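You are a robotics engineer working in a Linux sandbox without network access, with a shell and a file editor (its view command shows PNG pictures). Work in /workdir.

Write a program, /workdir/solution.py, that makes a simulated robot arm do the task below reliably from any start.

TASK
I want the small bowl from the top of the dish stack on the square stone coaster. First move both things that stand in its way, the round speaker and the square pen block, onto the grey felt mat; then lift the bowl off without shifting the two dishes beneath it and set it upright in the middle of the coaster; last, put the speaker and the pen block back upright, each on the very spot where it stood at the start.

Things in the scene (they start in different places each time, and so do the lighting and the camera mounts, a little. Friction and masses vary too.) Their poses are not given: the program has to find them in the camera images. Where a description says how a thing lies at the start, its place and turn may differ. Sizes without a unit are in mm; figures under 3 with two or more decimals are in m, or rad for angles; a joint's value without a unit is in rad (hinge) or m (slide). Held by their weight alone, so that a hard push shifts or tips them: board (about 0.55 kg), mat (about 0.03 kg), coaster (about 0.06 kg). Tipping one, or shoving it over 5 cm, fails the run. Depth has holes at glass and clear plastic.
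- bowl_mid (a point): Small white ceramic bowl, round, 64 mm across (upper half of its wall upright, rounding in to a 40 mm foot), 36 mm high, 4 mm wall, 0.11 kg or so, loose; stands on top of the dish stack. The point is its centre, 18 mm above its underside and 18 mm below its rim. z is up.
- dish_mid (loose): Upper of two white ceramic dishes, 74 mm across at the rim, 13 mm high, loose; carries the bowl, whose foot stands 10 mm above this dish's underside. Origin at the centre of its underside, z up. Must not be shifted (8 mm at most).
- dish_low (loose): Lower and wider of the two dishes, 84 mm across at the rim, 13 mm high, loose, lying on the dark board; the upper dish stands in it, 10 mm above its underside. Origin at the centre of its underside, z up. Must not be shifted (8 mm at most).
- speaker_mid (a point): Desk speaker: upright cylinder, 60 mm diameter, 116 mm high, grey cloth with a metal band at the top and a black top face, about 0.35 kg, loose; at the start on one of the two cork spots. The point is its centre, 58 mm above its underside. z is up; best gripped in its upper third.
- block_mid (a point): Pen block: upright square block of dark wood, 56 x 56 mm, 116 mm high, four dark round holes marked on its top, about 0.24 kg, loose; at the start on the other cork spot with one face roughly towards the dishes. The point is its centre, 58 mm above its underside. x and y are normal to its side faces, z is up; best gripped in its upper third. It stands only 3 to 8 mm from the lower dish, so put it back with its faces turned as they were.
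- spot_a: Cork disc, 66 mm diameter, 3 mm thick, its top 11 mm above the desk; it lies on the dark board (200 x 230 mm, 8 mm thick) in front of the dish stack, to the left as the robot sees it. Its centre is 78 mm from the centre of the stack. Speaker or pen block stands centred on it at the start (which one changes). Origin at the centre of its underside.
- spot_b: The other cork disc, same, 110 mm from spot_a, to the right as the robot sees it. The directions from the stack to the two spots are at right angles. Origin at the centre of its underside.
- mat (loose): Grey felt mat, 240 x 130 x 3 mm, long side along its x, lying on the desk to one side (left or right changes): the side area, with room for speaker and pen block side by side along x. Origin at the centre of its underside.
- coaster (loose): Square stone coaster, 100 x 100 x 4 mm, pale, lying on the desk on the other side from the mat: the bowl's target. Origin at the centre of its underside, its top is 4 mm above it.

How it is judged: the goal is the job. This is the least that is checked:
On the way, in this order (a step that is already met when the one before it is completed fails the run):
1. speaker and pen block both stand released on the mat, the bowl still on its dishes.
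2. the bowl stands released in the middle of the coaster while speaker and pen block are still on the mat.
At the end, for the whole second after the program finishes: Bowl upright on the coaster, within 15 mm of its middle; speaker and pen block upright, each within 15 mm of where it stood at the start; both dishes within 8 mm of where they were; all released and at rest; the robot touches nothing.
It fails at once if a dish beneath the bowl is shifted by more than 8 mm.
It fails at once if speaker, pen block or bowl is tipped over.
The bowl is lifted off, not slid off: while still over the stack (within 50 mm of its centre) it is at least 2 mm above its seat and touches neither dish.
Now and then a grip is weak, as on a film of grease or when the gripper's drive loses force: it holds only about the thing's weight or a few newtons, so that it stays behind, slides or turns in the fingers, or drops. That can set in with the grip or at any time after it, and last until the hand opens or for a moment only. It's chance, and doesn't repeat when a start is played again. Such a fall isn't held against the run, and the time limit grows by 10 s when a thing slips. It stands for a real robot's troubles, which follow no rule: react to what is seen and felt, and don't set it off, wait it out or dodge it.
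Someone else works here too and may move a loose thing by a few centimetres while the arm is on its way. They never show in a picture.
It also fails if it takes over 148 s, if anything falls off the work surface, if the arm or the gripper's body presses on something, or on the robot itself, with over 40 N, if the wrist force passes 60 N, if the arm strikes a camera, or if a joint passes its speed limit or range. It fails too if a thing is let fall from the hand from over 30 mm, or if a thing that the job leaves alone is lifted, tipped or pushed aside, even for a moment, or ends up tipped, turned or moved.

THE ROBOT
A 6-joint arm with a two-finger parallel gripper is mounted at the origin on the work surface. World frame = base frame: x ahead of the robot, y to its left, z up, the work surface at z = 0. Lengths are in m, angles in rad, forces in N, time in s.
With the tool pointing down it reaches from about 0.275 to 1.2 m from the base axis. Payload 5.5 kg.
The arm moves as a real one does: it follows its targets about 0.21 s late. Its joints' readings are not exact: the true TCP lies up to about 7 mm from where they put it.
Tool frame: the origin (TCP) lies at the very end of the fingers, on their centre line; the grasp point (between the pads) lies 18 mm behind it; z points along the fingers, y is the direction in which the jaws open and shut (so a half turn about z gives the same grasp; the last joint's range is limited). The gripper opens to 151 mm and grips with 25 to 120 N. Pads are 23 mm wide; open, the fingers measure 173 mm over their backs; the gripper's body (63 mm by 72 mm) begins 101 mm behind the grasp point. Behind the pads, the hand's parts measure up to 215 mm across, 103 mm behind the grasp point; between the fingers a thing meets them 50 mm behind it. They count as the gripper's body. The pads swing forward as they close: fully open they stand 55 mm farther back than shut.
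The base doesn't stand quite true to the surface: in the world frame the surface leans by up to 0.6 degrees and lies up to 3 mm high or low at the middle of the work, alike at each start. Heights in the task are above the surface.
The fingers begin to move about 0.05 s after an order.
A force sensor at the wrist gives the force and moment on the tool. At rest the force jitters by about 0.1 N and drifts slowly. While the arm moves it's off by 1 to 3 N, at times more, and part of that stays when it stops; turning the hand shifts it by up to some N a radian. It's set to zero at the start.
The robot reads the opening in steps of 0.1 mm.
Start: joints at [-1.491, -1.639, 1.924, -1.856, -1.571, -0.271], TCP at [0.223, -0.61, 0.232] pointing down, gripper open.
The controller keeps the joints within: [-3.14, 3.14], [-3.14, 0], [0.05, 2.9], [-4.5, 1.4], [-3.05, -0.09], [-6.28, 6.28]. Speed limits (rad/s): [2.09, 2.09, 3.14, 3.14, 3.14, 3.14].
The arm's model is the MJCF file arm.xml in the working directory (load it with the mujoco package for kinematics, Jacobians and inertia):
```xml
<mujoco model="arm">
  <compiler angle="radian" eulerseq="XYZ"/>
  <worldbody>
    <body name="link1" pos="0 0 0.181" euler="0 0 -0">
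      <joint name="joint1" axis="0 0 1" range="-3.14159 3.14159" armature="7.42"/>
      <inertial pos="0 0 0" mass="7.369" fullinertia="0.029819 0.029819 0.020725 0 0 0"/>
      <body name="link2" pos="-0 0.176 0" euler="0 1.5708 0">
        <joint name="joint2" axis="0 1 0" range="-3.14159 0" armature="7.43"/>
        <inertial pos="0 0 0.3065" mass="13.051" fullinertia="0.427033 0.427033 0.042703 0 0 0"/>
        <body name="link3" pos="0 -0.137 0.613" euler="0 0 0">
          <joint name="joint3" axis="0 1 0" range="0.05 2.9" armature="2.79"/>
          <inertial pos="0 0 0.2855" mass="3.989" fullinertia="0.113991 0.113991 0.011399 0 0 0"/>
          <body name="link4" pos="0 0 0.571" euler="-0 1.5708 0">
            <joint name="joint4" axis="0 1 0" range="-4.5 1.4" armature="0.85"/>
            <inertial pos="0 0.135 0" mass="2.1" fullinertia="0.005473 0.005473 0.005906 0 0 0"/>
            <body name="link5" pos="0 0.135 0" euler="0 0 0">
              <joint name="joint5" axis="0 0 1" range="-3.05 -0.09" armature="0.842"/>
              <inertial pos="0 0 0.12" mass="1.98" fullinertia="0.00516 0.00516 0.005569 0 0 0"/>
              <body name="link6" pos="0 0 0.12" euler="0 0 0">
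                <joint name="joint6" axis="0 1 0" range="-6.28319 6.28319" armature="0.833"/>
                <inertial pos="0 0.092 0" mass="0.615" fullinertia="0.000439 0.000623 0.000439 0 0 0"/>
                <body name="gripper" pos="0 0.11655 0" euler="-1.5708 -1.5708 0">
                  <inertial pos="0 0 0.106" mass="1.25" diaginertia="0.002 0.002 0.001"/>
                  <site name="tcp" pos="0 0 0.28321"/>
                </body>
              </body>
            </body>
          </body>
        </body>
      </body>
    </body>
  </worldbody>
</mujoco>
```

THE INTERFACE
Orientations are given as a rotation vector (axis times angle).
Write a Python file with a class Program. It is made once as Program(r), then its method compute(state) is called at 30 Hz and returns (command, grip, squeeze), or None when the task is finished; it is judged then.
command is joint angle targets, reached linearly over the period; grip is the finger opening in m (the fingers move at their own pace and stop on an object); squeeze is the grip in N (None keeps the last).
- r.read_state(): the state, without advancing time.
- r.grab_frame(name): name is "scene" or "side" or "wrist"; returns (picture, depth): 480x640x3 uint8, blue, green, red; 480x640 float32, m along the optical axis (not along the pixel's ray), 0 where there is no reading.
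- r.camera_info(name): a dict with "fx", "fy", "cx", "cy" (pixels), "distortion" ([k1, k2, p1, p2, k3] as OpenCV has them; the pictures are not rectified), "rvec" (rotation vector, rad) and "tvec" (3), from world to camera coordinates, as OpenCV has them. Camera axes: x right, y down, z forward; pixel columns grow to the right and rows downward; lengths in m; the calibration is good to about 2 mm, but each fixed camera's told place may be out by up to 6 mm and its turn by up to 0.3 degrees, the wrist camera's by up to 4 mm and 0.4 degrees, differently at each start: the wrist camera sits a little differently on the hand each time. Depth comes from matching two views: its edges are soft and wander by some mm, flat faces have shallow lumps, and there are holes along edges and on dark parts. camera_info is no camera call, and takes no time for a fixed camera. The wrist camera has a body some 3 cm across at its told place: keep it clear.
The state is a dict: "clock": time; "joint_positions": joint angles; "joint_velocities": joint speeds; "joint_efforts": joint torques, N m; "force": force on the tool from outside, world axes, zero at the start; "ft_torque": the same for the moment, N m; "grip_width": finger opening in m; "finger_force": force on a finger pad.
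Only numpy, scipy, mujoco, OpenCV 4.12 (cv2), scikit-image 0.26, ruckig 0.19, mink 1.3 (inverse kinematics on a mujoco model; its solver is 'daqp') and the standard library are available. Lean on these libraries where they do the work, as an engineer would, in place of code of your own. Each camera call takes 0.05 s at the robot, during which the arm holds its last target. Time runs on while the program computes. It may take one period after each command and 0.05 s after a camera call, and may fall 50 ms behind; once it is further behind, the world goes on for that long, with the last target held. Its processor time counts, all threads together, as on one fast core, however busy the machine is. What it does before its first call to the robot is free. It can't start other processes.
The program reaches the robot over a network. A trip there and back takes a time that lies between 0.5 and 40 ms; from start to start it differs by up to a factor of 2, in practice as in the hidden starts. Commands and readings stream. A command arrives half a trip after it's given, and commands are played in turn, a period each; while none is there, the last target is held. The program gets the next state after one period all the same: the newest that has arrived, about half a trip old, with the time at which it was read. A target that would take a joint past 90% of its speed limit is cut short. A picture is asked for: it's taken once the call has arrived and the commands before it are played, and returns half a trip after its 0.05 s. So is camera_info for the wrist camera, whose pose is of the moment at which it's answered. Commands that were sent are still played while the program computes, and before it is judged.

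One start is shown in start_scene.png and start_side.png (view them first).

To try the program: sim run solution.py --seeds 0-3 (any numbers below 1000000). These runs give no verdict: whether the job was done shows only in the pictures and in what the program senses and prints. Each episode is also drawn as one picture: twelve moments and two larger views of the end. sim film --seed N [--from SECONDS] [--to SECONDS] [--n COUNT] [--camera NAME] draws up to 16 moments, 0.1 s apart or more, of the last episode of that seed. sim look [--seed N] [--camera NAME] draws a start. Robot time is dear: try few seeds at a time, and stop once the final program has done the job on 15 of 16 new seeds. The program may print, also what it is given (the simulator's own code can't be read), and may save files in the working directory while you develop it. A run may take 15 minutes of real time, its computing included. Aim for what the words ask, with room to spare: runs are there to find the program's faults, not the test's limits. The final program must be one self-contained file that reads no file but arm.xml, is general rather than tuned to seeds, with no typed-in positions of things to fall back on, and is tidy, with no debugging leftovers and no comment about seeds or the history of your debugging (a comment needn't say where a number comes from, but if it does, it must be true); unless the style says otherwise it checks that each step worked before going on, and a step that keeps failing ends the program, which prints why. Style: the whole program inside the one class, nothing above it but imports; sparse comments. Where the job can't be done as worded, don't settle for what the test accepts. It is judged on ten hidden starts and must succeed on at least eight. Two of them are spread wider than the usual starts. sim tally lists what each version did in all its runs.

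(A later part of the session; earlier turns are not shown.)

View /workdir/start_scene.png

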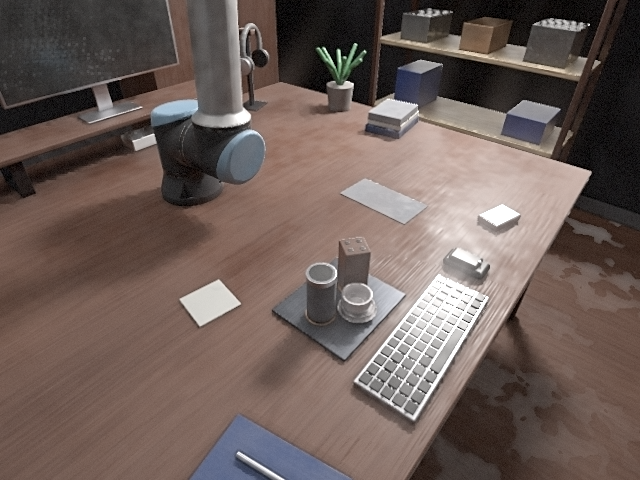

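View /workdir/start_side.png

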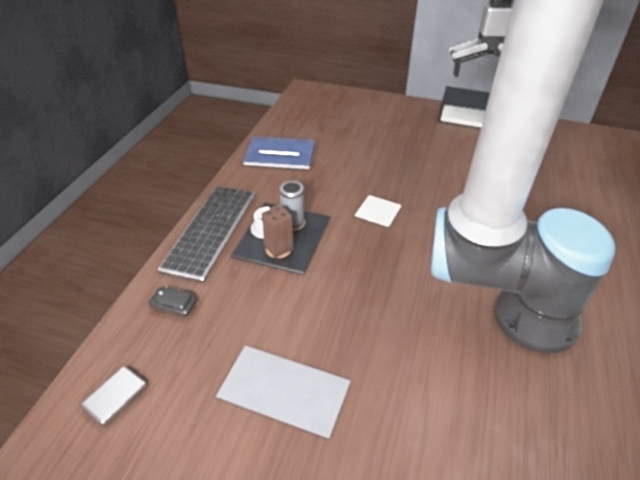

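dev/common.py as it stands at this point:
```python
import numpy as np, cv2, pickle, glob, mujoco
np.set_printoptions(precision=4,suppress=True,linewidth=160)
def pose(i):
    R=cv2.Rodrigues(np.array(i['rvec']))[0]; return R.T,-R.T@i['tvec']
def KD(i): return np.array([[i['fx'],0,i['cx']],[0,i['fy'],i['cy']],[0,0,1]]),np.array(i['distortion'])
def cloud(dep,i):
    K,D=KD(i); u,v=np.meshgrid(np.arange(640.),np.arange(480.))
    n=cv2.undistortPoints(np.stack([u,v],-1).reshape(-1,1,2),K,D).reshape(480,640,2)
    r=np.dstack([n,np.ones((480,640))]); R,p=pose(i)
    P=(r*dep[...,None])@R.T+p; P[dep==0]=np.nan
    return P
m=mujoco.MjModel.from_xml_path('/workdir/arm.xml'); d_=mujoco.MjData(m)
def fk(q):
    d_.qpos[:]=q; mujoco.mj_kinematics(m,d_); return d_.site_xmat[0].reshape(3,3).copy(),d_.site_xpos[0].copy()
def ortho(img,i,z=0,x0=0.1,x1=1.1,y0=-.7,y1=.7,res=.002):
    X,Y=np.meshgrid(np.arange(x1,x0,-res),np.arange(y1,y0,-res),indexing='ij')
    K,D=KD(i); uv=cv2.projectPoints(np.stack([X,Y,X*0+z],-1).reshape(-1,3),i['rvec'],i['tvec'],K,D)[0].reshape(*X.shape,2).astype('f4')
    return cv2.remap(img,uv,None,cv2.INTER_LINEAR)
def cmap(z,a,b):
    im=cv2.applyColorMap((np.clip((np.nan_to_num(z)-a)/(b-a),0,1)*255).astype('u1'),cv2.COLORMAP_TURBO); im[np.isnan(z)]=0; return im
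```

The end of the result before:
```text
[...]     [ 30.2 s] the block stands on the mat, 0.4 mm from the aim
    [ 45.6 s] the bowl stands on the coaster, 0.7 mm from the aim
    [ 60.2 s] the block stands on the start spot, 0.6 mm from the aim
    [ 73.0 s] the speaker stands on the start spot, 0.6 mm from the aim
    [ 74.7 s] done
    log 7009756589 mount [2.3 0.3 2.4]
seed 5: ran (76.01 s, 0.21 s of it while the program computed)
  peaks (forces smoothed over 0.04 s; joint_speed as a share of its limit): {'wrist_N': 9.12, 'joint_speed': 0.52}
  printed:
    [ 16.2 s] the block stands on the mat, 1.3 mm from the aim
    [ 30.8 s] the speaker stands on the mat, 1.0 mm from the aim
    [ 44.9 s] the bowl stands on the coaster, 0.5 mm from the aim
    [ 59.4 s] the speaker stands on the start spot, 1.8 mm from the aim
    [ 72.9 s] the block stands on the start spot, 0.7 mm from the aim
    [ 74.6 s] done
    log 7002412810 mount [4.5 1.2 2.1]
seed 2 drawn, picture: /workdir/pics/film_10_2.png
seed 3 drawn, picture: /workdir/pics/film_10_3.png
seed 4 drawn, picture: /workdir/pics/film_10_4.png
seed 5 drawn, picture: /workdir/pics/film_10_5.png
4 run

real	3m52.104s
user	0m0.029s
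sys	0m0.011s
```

View /workdir/pics/film_10_5.png

```bash
cd /workdir; for t in 7009756589 7002412810; do grep -v "held? True" data/r_$t.txt | grep -E " f3 |speaker"; done; cat > dev/fl.py <<'E'
from common import *
import sys
_,log=pickle.load(open('/workdir/data/r_%s.pkl'%sys.argv[1],'rb'))
for st,p,g in log[::int(sys.argv[4]) if len(sys.argv)>4 else 1]:
    if float(sys.argv[2])<st['clock']<float(sys.argv[3]): print('%.2f'%st['clock'],(fk(st['joint_positions'])[1]*1e3).round(1),(p[:3]*1e3).round(1),st['force'].round(1),st['ft_torque'].round(2),'%.1f %.1f ff %.1f'%(g*1e3,st['grip_width']*1e3,st['finger_force']))
E
cd dev; python fl.py 7009756589 34 45 3
```

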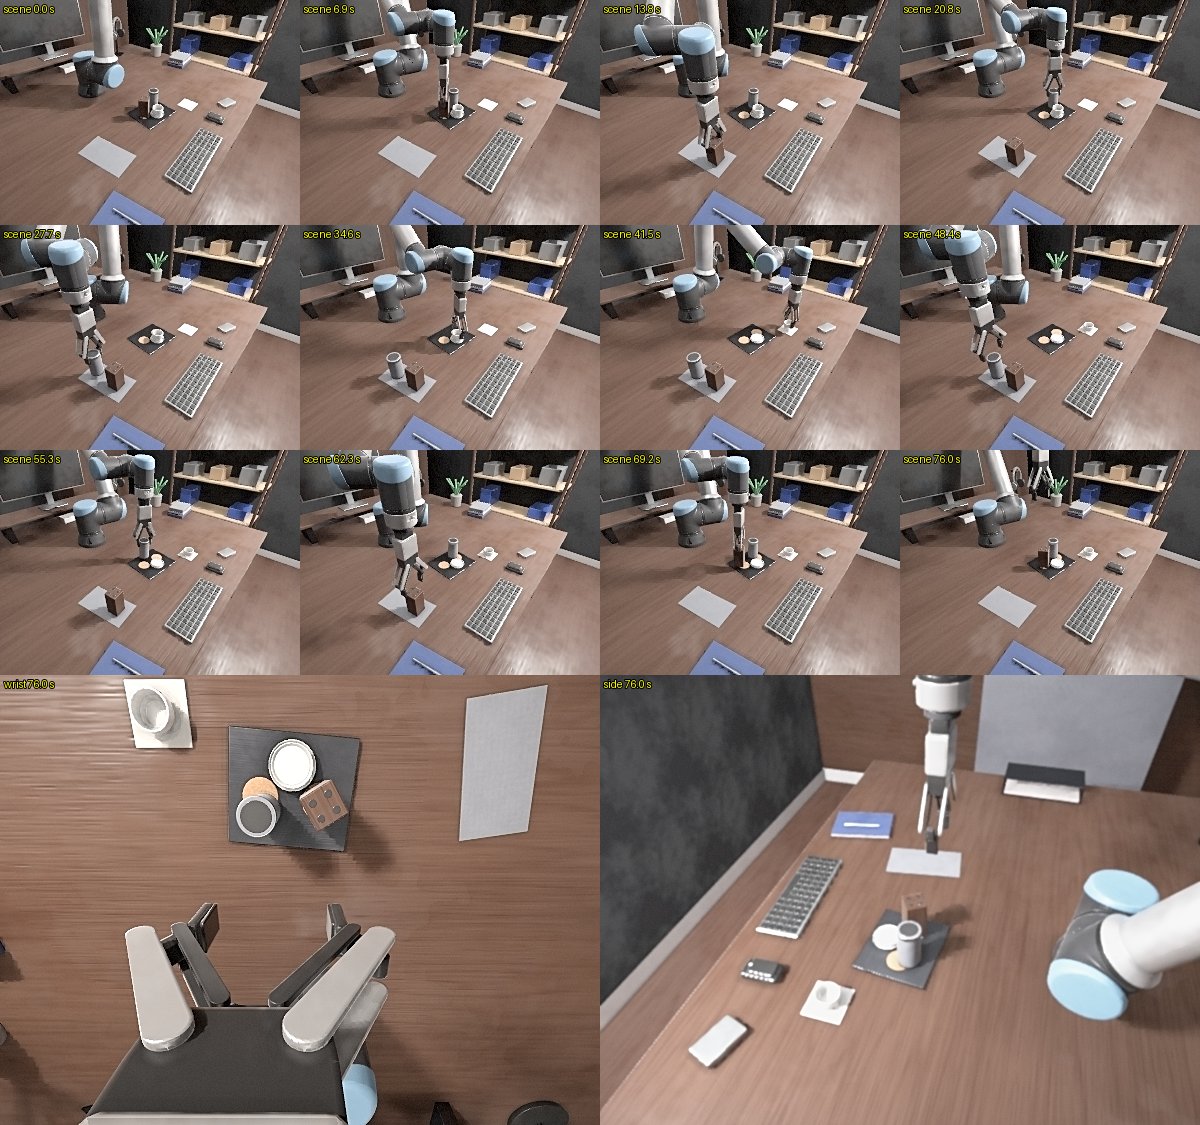

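```text
  2.78 f3 speaker [ 532.2 -129.4  129.3] yaw 0.0 lean [0. 0.] ag 0.91 cov 0.93 h 127.2 inhand [ 46.1  69.6 230.6] w 150.8 ff 0.0
  2.78 f3 block [575.2 -15.2 128.6] yaw 24.4 lean [0. 0.] ag 0.84 cov 0.93 h 126.6 inhand [ 88.9 -44.7 231.3] w 150.8 ff 0.0
  2.78 f3 bowl [615.  -79.7  63.1] yaw 0.0 lean [0. 0.] ag 0.56 cov 0.76 h 60.7 inhand [128.8  19.8 296.8] w 150.8 ff 0.0
  2.78 f3 board [571.8 -70.8  10.1] yaw -14.5 ag 0.99 cov 0.60
  2.78 f3 board [571.8 -70.8  10.1] yaw -14.4 ag 0.99 cov 0.61
  2.78 f3 mat [ 440.5 -391.7    5.5] yaw -3.7 ag 0.91 cov 0.79
  2.78 f3 mat [ 441.5 -391.7    5.5] yaw -3.0 ag 0.92 cov 0.79
  2.78 f3 coaster [466.2 224.3   5. ] yaw 19.4 ag 0.96 cov 0.93
  2.78 f3 coaster [466.  224.6   5. ] yaw 20.0 ag 0.93 cov 0.87
  2.78 f3 first [[578.4, -1.6], [534.4, -117.1]] corks [[548.0, -119.3], [575.4, -12.7]]
  4.62 f4 speaker [ 532.8 -129.5  128.1] yaw 31.0 lean [0. 0.] ag 0.97 cov 0.91 h 126.9 inhand [ 0.5  0.6 37.2] w 90.0 ff 0.0
  6.31 f5 speaker [ 533.4 -129.2  127.8] yaw 31.0 lean [0. 0.] ag 0.98 cov 0.95 h 127.0 inhand [  0.7   0.1 -39.1] w 90.0 ff 0.0
  7.20 f6 speaker [ 533.7 -129.3  127.8] yaw 31.0 lean [0. 0.] ag 0.99 cov 0.48 h 127.1 inhand [  0.7   0.1 -39.1] w 58.5 ff 51.4
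  8.22 f9 speaker [ 533.3 -129.   139. ] yaw 31.0 lean [0. 0.] ag 0.99 cov 0.48 h 138.1 inhand [  0.8   0.  -39.1] w 58.5 ff 53.5
 11.82 f25 speaker [ 499.2 -394.1  139.9] yaw -2.9 lean [0. 0.] ag 0.99 cov 0.48 h 139.6 inhand [  0.9  -0.2 -39.1] w 58.5 ff 53.5
 15.38 f26 speaker [ 496.4 -396.4  119.4] yaw -2.9 lean [0. 0.] ag 0.98 cov 0.93 h 119.0 inhand [ 0.2 -0.5 45.2] w 90.0 ff 0.0
 15.38 f26 ## the speaker stands on the mat, 0.7 mm from the aim
 62.36 f120 speaker [ 496.3 -396.6  119.4] yaw -2.9 lean [0. 0.] ag 0.98 cov 0.95 h 119.0 inhand [-0.1  0.6 45.5] w 90.0 ff 0.0
 64.09 f121 speaker [ 496.7 -396.3  119.1] yaw -2.9 lean [0. 0.] ag 0.98 cov 0.95 h 119.0 inhand [  0.4  -0.2 -39.1] w 90.0 ff 0.0
 64.99 f122 speaker [ 497.  -396.6  119.1] yaw -2.9 lean [0. 0.] ag 0.99 cov 0.49 h 119.1 inhand [  0.5  -0.2 -39.2] w 58.5 ff 51.6
 66.22 f125 speaker [ 496.7 -396.1  130.4] yaw -2.9 lean [0. 0.] ag 0.99 cov 0.48 h 130.2 inhand [  0.5  -0.3 -39.1] w 58.5 ff 53.5
 70.02 f141 speaker [ 532.9 -129.9  139.2] yaw 31.0 lean [0. 0.] ag 0.99 cov 0.48 h 138.3 inhand [  0.5   0.  -39.1] w 58.5 ff 53.5
 73.04 f142 speaker [ 532.2 -129.7  128.1] yaw 31.0 lean [0. 0.] ag 0.97 cov 0.92 h 127.0 inhand [-0.4 -0.5 36.5] w 90.0 ff 0.0
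 73.04 f142 ## the speaker stands on the start spot, 0.6 mm from the aim
 74.74 f143 speaker [ 531.1 -129.3  129.1] yaw 31.0 lean [0. 0.] ag 0.90 cov 0.93 h 127.1 inhand [ 44.5  69.8 230.5] w 90.0 ff 0.0
  3.02 f3 speaker [458.8 123.4 128.6] yaw 0.0 lean [0. 0.] ag 0.92 cov 0.94 h 127.3 inhand [ 55.3 -45.5 231.4] w 150.8 ff 0.0
  3.02 f3 block [471.2  21.3 128.7] yaw 32.3 lean [0. 0.] ag 0.85 cov 0.92 h 127.0 inhand [ 67.8  56.5 231.3] w 150.8 ff 0.0
  3.02 f3 bowl [531.5  72.6  62.5] yaw 0.0 lean [0. 0.] ag 0.60 cov 0.78 h 60.5 inhand [128.    5.2 297.4] w 150.8 ff 0.0
  3.02 f3 board [486.9  73.6   9.6] yaw -5.2 ag 0.99 cov 0.58
  3.02 f3 board [486.9  73.5   9.6] yaw -5.1 ag 0.99 cov 0.59
  3.02 f3 mat [ 525.7 -303.7    6.2] yaw 8.4 ag 0.87 cov 0.77
  3.02 f3 mat [ 525.6 -304.2    6.2] yaw 8.3 ag 0.87 cov 0.75
  3.02 f3 coaster [607.7 295.8   5.8] yaw 2.1 ag 0.97 cov 0.62
  3.02 f3 coaster [610.4 295.4   5.8] yaw -0.5 ag 0.93 cov 0.61
  3.02 f3 first [[480.9, 27.9], [466.2, 128.7]] corks [[471.9, 22.7], [481.6, 132.3]]
 18.42 f30 speaker [458.3 124.5 128.9] yaw -34.9 lean [0. 0.] ag 0.97 cov 0.93 h 127.4 inhand [-1.3 -0.8 36.1] w 90.0 ff 0.0
 20.07 f31 speaker [458.7 124.8 128.8] yaw -34.9 lean [0. 0.] ag 0.99 cov 0.95 h 127.3 inhand [  0.1  -0.5 -39.3] w 90.0 ff 0.0
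 20.97 f32 speaker [458.7 124.5 128.7] yaw -34.9 lean [0. 0.] ag 0.99 cov 0.48 h 127.4 inhand [ -0.   -0.1 -39.2] w 58.6 ff 51.3
 21.89 f35 speaker [458.2 124.7 139.9] yaw -34.9 lean [0. 0.] ag 0.99 cov 0.50 h 138.4 inhand [ -0.   -0.2 -39.2] w 58.5 ff 53.4
 27.32 f58 speaker [ 470.  -311.1  140.6] yaw 8.0 lean [0. 0.] ag 0.99 cov 0.49 h 140.5 inhand [ -0.2   0.2 -39.2] w 58.5 ff 53.4
 30.77 f59 speaker [ 468.6 -312.7  119.4] yaw 8.0 lean [0. 0.] ag 0.97 cov 0.94 h 119.3 inhand [-0.1 -0.9 45.3] w 90.0 ff 0.0
 30.77 f59 ## the speaker stands on the mat, 1.0 mm from the aim
 47.52 f86 speaker [ 468.5 -312.5  119.4] yaw 8.0 lean [0. 0.] ag 0.98 cov 0.93 h 119.3 inhand [-0.2  0.1 45.6] w 90.0 ff 0.0
 49.26 f87 speaker [ 469.3 -312.   119.2] yaw 8.0 lean [0. 0.] ag 0.99 cov 0.95 h 119.3 inhand [  0.8  -0.3 -39.3] w 90.0 ff 0.0
 50.16 f88 speaker [ 469.7 -312.4  119.3] yaw 8.0 lean [0. 0.] ag 0.99 cov 0.50 h 119.5 inhand [  1.   -0.1 -39.4] w 58.5 ff 51.4
 51.08 f91 speaker [ 469.4 -312.   130.5] yaw 8.0 lean [0. 0.] ag 0.99 cov 0.50 h 130.5 inhand [  1.1  -0.2 -39.3] w 58.5 ff 53.4
 56.45 f114 speaker [458.1 124.3 139.1] yaw -34.9 lean [0. 0.] ag 0.99 cov 0.49 h 137.6 inhand [  1.2  -0.3 -39.3] w 58.5 ff 53.5
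 59.44 f115 speaker [456.6 124.  128.9] yaw -34.9 lean [0. 0.] ag 0.97 cov 0.94 h 127.3 inhand [-0.3  1.4 35.8] w 90.0 ff 0.0
 59.44 f115 ## the speaker stands on the start spot, 1.8 mm from the aim
 74.59 f142 speaker [456.3 122.9 128.6] yaw -34.9 lean [0. 0.] ag 0.93 cov 0.91 h 127.4 inhand [ 52.6 -44.7 231. ] w 85.9 ff 0.0
34.08 [616.8 -79.3  71.7] [616.9 -79.3  67. ] [-0.  -0.5 -0.9] [ 0.02 -0.03  0.01] 94.0 94.0 ff 0.0
34.18 [616.9 -79.3  70. ] [616.9 -79.3  58.7] [ 0.3 -0.3 -0.1] [-0.01 -0.04  0.  ] 94.0 94.0 ff 0.0
34.28 [617.1 -79.4  66.9] [616.9 -79.3  48.7] [-0.1 -0.6  0.7] [ 0.01 -0.03  0.  ] 94.0 94.0 ff 0.0
34.38 [617.2 -79.4  60.6] [616.9 -79.3  39.9] [-0.3 -0.8  0.6] [-0.01 -0.04  0.  ] 94.0 94.0 ff 0.0
34.48 [617.1 -79.4  52.4] [616.9 -79.3  36.7] [ 0.1 -1.1 -0.2] [-0.   -0.04 -0.01] 94.0 94.0 ff 0.0
34.58 [616.9 -79.4  44.6] [616.9 -79.3  36.5] [ 1.  -0.5  0.2] [-0.   -0.04 -0.  ] 94.0 94.0 ff 0.0
34.68 [616.8 -79.3  40. ] [616.9 -79.3  36.5] [ 0.7 -0.  -0.4] [ 0.   -0.04  0.  ] 94.0 94.0 ff 0.0
34.78 [616.8 -79.3  37.9] [616.9 -79.3  36.5] [ 0.1  0.4 -0.4] [ 0.   -0.04  0.02] 94.0 94.0 ff 0.0
34.88 [616.9 -79.3  37.1] [616.9 -79.3  36.5] [ 0.3 -0.2 -0.1] [ 0.01 -0.06 -0.01] 94.0 94.0 ff 0.0
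35.04 [616.9 -79.3  36.7] [616.9 -79.3  36.5] [ 0.5 -0.1  0. ] [-0.   -0.06 -0.  ] 80.8 93.5 ff 0.0
35.14 [616.9 -79.4  36.6] [616.9 -79.3  36.5] [ 0.2 -0.1 -0.2] [-0.   -0.05  0.01] 70.7 80.9 ff 0.0
35.24 [616.9 -79.3  36.5] [616.9 -79.3  36.5] [ 0.3 -0.2 -0.1] [-0.   -0.04  0.01] 66.9 70.3 ff 0.0
35.34 [616.9 -79.3  36.5] [616.9 -79.3  36.5] [ 0.4 -0.2 -0.2] [ 0.   -0.03 -0.01] 63.1 66.4 ff 0.0
35.44 [617.  -79.4  36.7] [616.9 -79.3  36.5] [-2.7  0.9 12.7] [ 0.49  1.01 -0.01] 59.3 62.9 ff 17.8
35.54 [617.4 -79.5  37.1] [616.9 -79.3  36.5] [-0.9  0.4  7.9] [0.29 0.44 0.01] 44.0 61.7 ff 51.8
35.64 [617.5 -79.6  37.1] [616.9 -79.3  36.5] [-0.9  0.4  7.7] [0.26 0.41 0.01] 44.0 61.7 ff 51.8
35.74 [617.5 -79.5  37.1] [616.9 -79.3  36.5] [-0.9  0.3  7.7] [0.26 0.43 0.01] 44.0 61.7 ff 51.8
35.90 [617.4 -79.5  37. ] [616.9 -79.3  36.9] [-0.9  0.4  7.8] [0.26 0.42 0.  ] 44.0 61.7 ff 51.8
36.00 [617.4 -79.6  37.1] [616.9 -79.3  40.5] [0. 0. 6.] [0.14 0.08 0.  ] 44.0 61.7 ff 52.0
36.10 [616.9 -79.4  37.4] [616.9 -79.3  45.4] [-0.2  0.5 -2.2] [ 0.01 -0.01  0.01] 44.0 61.6 ff 53.6
36.20 [616.7 -79.3  39.8] [616.9 -79.3  48.4] [ 0.6  0.3 -1.8] [ 0.01 -0.05 -0.  ] 44.0 61.6 ff 53.6
36.30 [616.8 -79.3  43.5] [616.9 -79.3  48.5] [ 0.8  0.  -0.7] [ 0.   -0.05 -0.  ] 44.0 61.6 ff 53.6
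36.40 [616.9 -79.4  46.3] [616.9 -79.3  48.5] [ 0.4 -0.1 -1.2] [ 0.   -0.06  0.01] 44.0 61.6 ff 53.6
36.50 [616.9 -79.3  47.5] [616.9 -79.3  48.5] [ 0.4 -0.3 -1.4] [ 0.   -0.05  0.  ] 44.0 61.6 ff 53.6
36.77 [616.8 -79.3  48.4] [616.9 -79.2  48.5] [ 0.5 -0.2 -1.6] [ 0.   -0.05 -0.  ] 44.0 61.6 ff 53.6
36.88 [616.8 -79.3  48.4] [616.7 -77.2  48.5] [ 0.4 -0.2 -1.7] [ 0.   -0.04  0.  ] 44.0 61.6 ff 53.6
37.03 [616.8 -78.6  48.5] [616.1 -71.9  48.5] [ 0.5 -0.2 -1.8] [-0.04 -0.06 -0.  ] 44.0 61.6 ff 53.6
37.19 [616.3 -74.8  48.4] [615.5 -63.   48.5] [ 0.7 -0.  -2. ] [ 0.03 -0.05  0.02] 44.0 61.6 ff 53.6
37.29 [615.9 -70.9  48.4] [615.3 -50.6  48.5] [-0.5 -1.  -1.7] [-0.12 -0.05  0.01] 44.0 61.6 ff 53.6
37.45 [615.5 -59.7  48.4] [615.3 -35.3  48.5] [ 0.   0.7 -1.1] [ 0.03 -0.04  0.  ] 44.0 61.6 ff 53.6
37.55 [615.4 -51.3  48.4] [615.3 -19.3  48.5] [ 0.4 -1.2 -1.3] [-0.15 -0.05 -0.  ] 44.0 61.6 ff 53.6
37.71 [615.3 -33.9  48.4] [615.3  -3.3  48.5] [ 0.9 -0.6 -1.9] [-0.04 -0.05  0.  ] 44.0 61.6 ff 53.6
37.87 [615.3 -15.   48.4] [615.3  12.5  46.6] [-0.9  0.3 -1.2] [ 0.16 -0.07  0.01] 44.0 61.6 ff 53.6
37.97 [615.3  -4.1  48.2] [615.3  27.2  40.4] [ 0.5 -0.2 -1.3] [-0.06 -0.05  0.  ] 44.0 61.6 ff 53.6
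38.12 [615.4  14.6  44.3] [615.3  42.1  34.7] [-0.3 -0.3 -1.2] [ 0.11 -0.01  0.02] 44.0 61.6 ff 53.6
38.23 [615.4  25.   40.8] [615.   58.   33.5] [-0.1 -1.1 -0.4] [-0.08 -0.06  0.02] 44.0 61.6 ff 53.6
38.38 [615.1  43.3  35.6] [612.5  73.7  33.5] [ 0.9 -0.5 -2.1] [-0.04 -0.05  0.01] 44.0 61.6 ff 53.6
38.55 [613.5  63.1  33.9] [604.1  87.3  33.5] [ 0.   1.8 -1.5] [ 0.19 -0.05  0.01] 44.0 61.6 ff 53.6
38.65 [610.9  73.   33.6] [593.1  98.8  33.5] [ 0.8 -1.3 -2.5] [-0.02 -0.21  0.02] 44.0 61.6 ff 53.6
38.82 [600.5  89.5  33.4] [581.8 110.2  33.5] [-1.3  0.1 -2.3] [ 0.12  0.   -0.  ] 44.0 61.6 ff 53.6
38.92 [593.9  97.4  33.5] [570.4 121.5  33.5] [-0.2 -1.  -1.4] [-0.04 -0.14  0.01] 44.0 61.6 ff 53.6
39.08 [580.4 111.4  33.5] [559.1 132.8  33.5] [ 0.6 -0.7 -1. ] [-0.02 -0.08  0.  ] 44.0 61.6 ff 53.6
39.25 [566.6 125.4  33.5] [547.8 144.1  33.5] [-0.8  1.7 -2. ] [0.15 0.05 0.  ] 44.0 61.6 ff 53.6
39.35 [559.2 132.8  33.5] [536.5 155.4  33.5] [ 0.9 -0.5 -1.2] [-0.05 -0.13  0.01] 44.0 61.6 ff 53.6
39.52 [545.1 146.9  33.5] [525.2 166.7  33.5] [ 0.1 -0.6 -1.5] [0.09 0.04 0.  ] 44.0 61.6 ff 53.6
39.62 [537.8 154.3  33.5] [513.9 178.   33.5] [ 2.1  0.1 -1.9] [-0.06 -0.15  0.01] 44.0 61.6 ff 53.6
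39.78 [523.9 168.1  33.5] [502.6 189.4  33.5] [ 0.2  0.5 -2.5] [-0.02 -0.07  0.01] 44.0 61.6 ff 53.6
39.95 [510.1 182.   33.5] [491.4 200.5  33.5] [-0.5  0.7 -1.3] [ 0.17  0.08 -0.  ] 44.0 61.6 ff 53.6
40.05 [502.6 189.3  33.5] [481.9 209.9  33.5] [ 0.3  0.5 -1.5] [-0.05 -0.1   0.01] 44.0 61.6 ff 53.6
40.22 [489.5 202.4  33.5] [474.7 216.8  33.5] [-0.5  0.2 -2. ] [0.1  0.03 0.  ] 44.0 61.6 ff 53.6
40.32 [483.5 208.4  33.5] [469.8 221.1  33.5] [ 0.2 -0.6 -0.8] [ 0.01 -0.08 -0.01] 44.0 61.6 ff 53.6
40.48 [474.8 216.5  33.4] [467.6 223.1  33.5] [ 0.1 -0.5 -1.5] [ 0.06 -0.02  0.01] 44.0 61.6 ff 53.6
40.65 [469.7 221.1  33.4] [467.3 223.4  33.5] [ 0.5  0.8 -1.6] [ 0.06 -0.02 -0.01] 44.0 61.6 ff 53.6
40.75 [468.2 222.4  33.4] [467.3 223.4  33.5] [ 0.5  0.  -1.7] [ 0.04 -0.04  0.01] 44.0 61.6 ff 53.6
40.85 [467.6 223.   33.4] [467.3 223.4  33.5] [ 0.4 -0.2 -1.5] [ 0.03 -0.04  0.01] 44.0 61.6 ff 53.6
41.08 [467.2 223.3  33.4] [467.4 223.8  33.6] [ 0.3 -0.2 -1.5] [ 0.02 -0.07  0.  ] 44.0 61.6 ff 53.6
41.24 [467.2 223.7  33.4] [468.2 226.3  33.6] [ 0.7 -0.4 -1.2] [ 0.01 -0.06  0.01] 44.0 61.6 ff 53.6
41.34 [467.4 224.3  33.4] [469.3 229.3  33.7] [ 0.6 -0.6 -1.3] [-0.03 -0.05  0.01] 44.0 61.6 ff 53.6
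41.51 [468.4 227.2  33.5] [469.7 230.5  33.7] [ 0.6 -0.2 -1.4] [ 0.03 -0.1   0.01] 44.0 61.6 ff 53.6
41.61 [468.9 228.7  33.6] [469.7 230.5  33.7] [ 0.3  0.1 -1.7] [ 0.05 -0.08  0.02] 44.0 61.6 ff 53.6
41.71 [469.3 229.7  33.6] [469.7 230.5  33.7] [ 0.1 -0.  -1.6] [ 0.03 -0.05  0.01] 44.0 61.6 ff 53.6
41.81 [469.5 230.2  33.6] [469.7 230.5  33.7] [ 0.3 -0.1 -1.4] [ 0.03 -0.07  0.02] 44.0 61.6 ff 53.6
42.03 [469.6 230.5  33.6] [469.7 230.5  31.5] [ 0.3 -0.3 -1.3] [ 0.02 -0.05  0.01] 44.0 61.6 ff 53.6
42.13 [469.6 230.5  33.3] [469.8 230.6  27.5] [ 0.6 -0.5 -1. ] [ 0.01 -0.05  0.01] 44.0 61.6 ff 53.6
42.23 [469.7 230.5  31.5] [469.9 230.6  23.5] [ 0.5 -0.4 -1.2] [ 0.01 -0.07  0.01] 44.0 61.6 ff 53.6
42.33 [469.7 230.6  28.5] [469.9 230.7  19.5] [ 0.3 -0.1 -0.9] [ 0.01 -0.06  0.01] 44.0 61.6 ff 53.6
42.43 [469.8 230.6  24.9] [470.  230.7  16.7] [ 0.2  0.1 -1.7] [ 0.02 -0.07 -0.  ] 44.0 61.6 ff 53.6
42.53 [469.8 230.6  21.3] [470.  230.7  16.6] [ 0.5  0.4 -1.7] [ 0.04 -0.08 -0.01] 44.0 61.6 ff 53.6
42.63 [469.8 230.6  18.6] [470.  230.7  16.6] [ 0.5 -0.4 -1.5] [-0.   -0.07  0.01] 44.0 61.6 ff 53.6
42.73 [469.8 230.7  17.4] [470.  230.7  16.6] [ 0.6 -0.2 -1.3] [ 0.02 -0.07 -0.  ] 44.0 61.6 ff 53.6
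42.83 [469.8 230.6  16.8] [470.  230.7  16.4] [ 0.8 -0.2 -1.3] [ 0.02 -0.05  0.01] 44.0 61.6 ff 53.6
42.93 [469.9 230.7  16.6] [470.  230.7  15.9] [ 0.4 -0.2 -1. ] [ 0.02 -0.07  0.01] 44.0 61.6 ff 53.6
43.03 [469.8 230.7  16.3] [470.  230.7  15.4] [ 0.4 -0.2 -1.2] [ 0.02 -0.07  0.01] 44.0 61.6 ff 53.6
43.13 [469.9 230.7  15.9] [470.  230.7  14.9] [ 0.6 -0.1 -1.3] [ 0.01 -0.08 -0.  ] 44.0 61.6 ff 53.6
43.23 [469.9 230.6  15.5] [470.  230.7  14.4] [ 0.4 -0.2 -1.5] [ 0.02 -0.07  0.  ] 44.0 61.6 ff 53.6
43.33 [469.9 230.7  15. ] [470.  230.7  13.9] [ 0.4 -0.2 -1.6] [ 0.03 -0.07  0.01] 44.0 61.6 ff 53.6
43.43 [469.9 230.7  14.5] [470.  230.7  13.4] [ 0.3 -0.1 -1.3] [ 0.02 -0.06  0.01] 44.0 61.6 ff 53.6
43.53 [469.9 230.7  14.1] [470.  230.7  14.1] [-0.6 -0.4  4.3] [0.02 0.31 0.01] 44.0 61.6 ff 54.0
43.63 [470.4 230.7  14. ] [470.  230.7  14.1] [-1.  -0.2  7.1] [0.06 0.48 0.02] 44.0 61.6 ff 54.3
43.73 [470.3 230.7  14.1] [470.  230.7  14.1] [ 1.1  0.1 -0.2] [ 0.   -0.12 -0.  ] 65.8 62.3 ff 35.9
43.83 [469.9 230.7  13.9] [470.  230.7  14.1] [ 0.6 -0.1  0.1] [ 0.01 -0.05 -0.01] 70.0 66.3 ff 0.0
43.93 [470.  230.7  14. ] [470.  230.7  14.1] [ 0.3 -0.2  0.1] [ 0.03 -0.06  0.01] 84.4 70.5 ff 0.0
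44.03 [470.  230.7  14. ] [470.  230.7  14.1] [ 0.3 -0.2  0.2] [ 0.02 -0.04  0.  ] 94.0 84.2 ff 0.0
44.13 [470.  230.7  14. ] [470.  230.7  14.1] [ 0.5 -0.2 -0.1] [ 0.03 -0.06  0.  ] 94.0 93.9 ff 0.0
44.23 [470.  230.7  14.1] [470.  230.7  16.6] [ 0.4  0.  -0.2] [ 0.02 -0.06  0.02] 94.0 94.0 ff 0.0
44.33 [469.9 230.7  14.4] [470.  230.7  26.2] [ 0.1 -0.3 -0.5] [ 0.02 -0.07 -0.01] 94.0 94.0 ff 0.0
44.43 [469.8 230.6  17.2] [470.  230.7  43.9] [ 0.  -0.1 -1.2] [ 0.02 -0.05  0.01] 94.0 94.0 ff 0.0
44.53 [469.7 230.6  25.2] [470.  230.7  67.7] [ 0.2 -0.7 -1.5] [ 0.03 -0.05  0.01] 94.0 94.0 ff 0.0
44.63 [469.9 230.7  39.7] [470.  230.7  92.7] [ 0.3 -1.1 -2.6] [ 0.02 -0.05 -0.02] 94.0 94.0 ff 0.0
44.73 [470.4 230.7  59.6] [470.  230.7 117.7] [ 0.2  0.1 -1.6] [ 0.03 -0.05  0.01] 94.0 94.0 ff 0.0
44.83 [470.8 230.8  82.5] [470.  230.7 140.4] [ 0.6  0.5 -1.2] [ 0.   -0.07 -0.  ] 94.0 94.0 ff 0.0
44.93 [470.9 230.8 106.4] [470.  230.7 156. ] [-1.6  0.  -0.2] [ 0.02 -0.07  0.01] 94.0 94.0 ff 0.0
```

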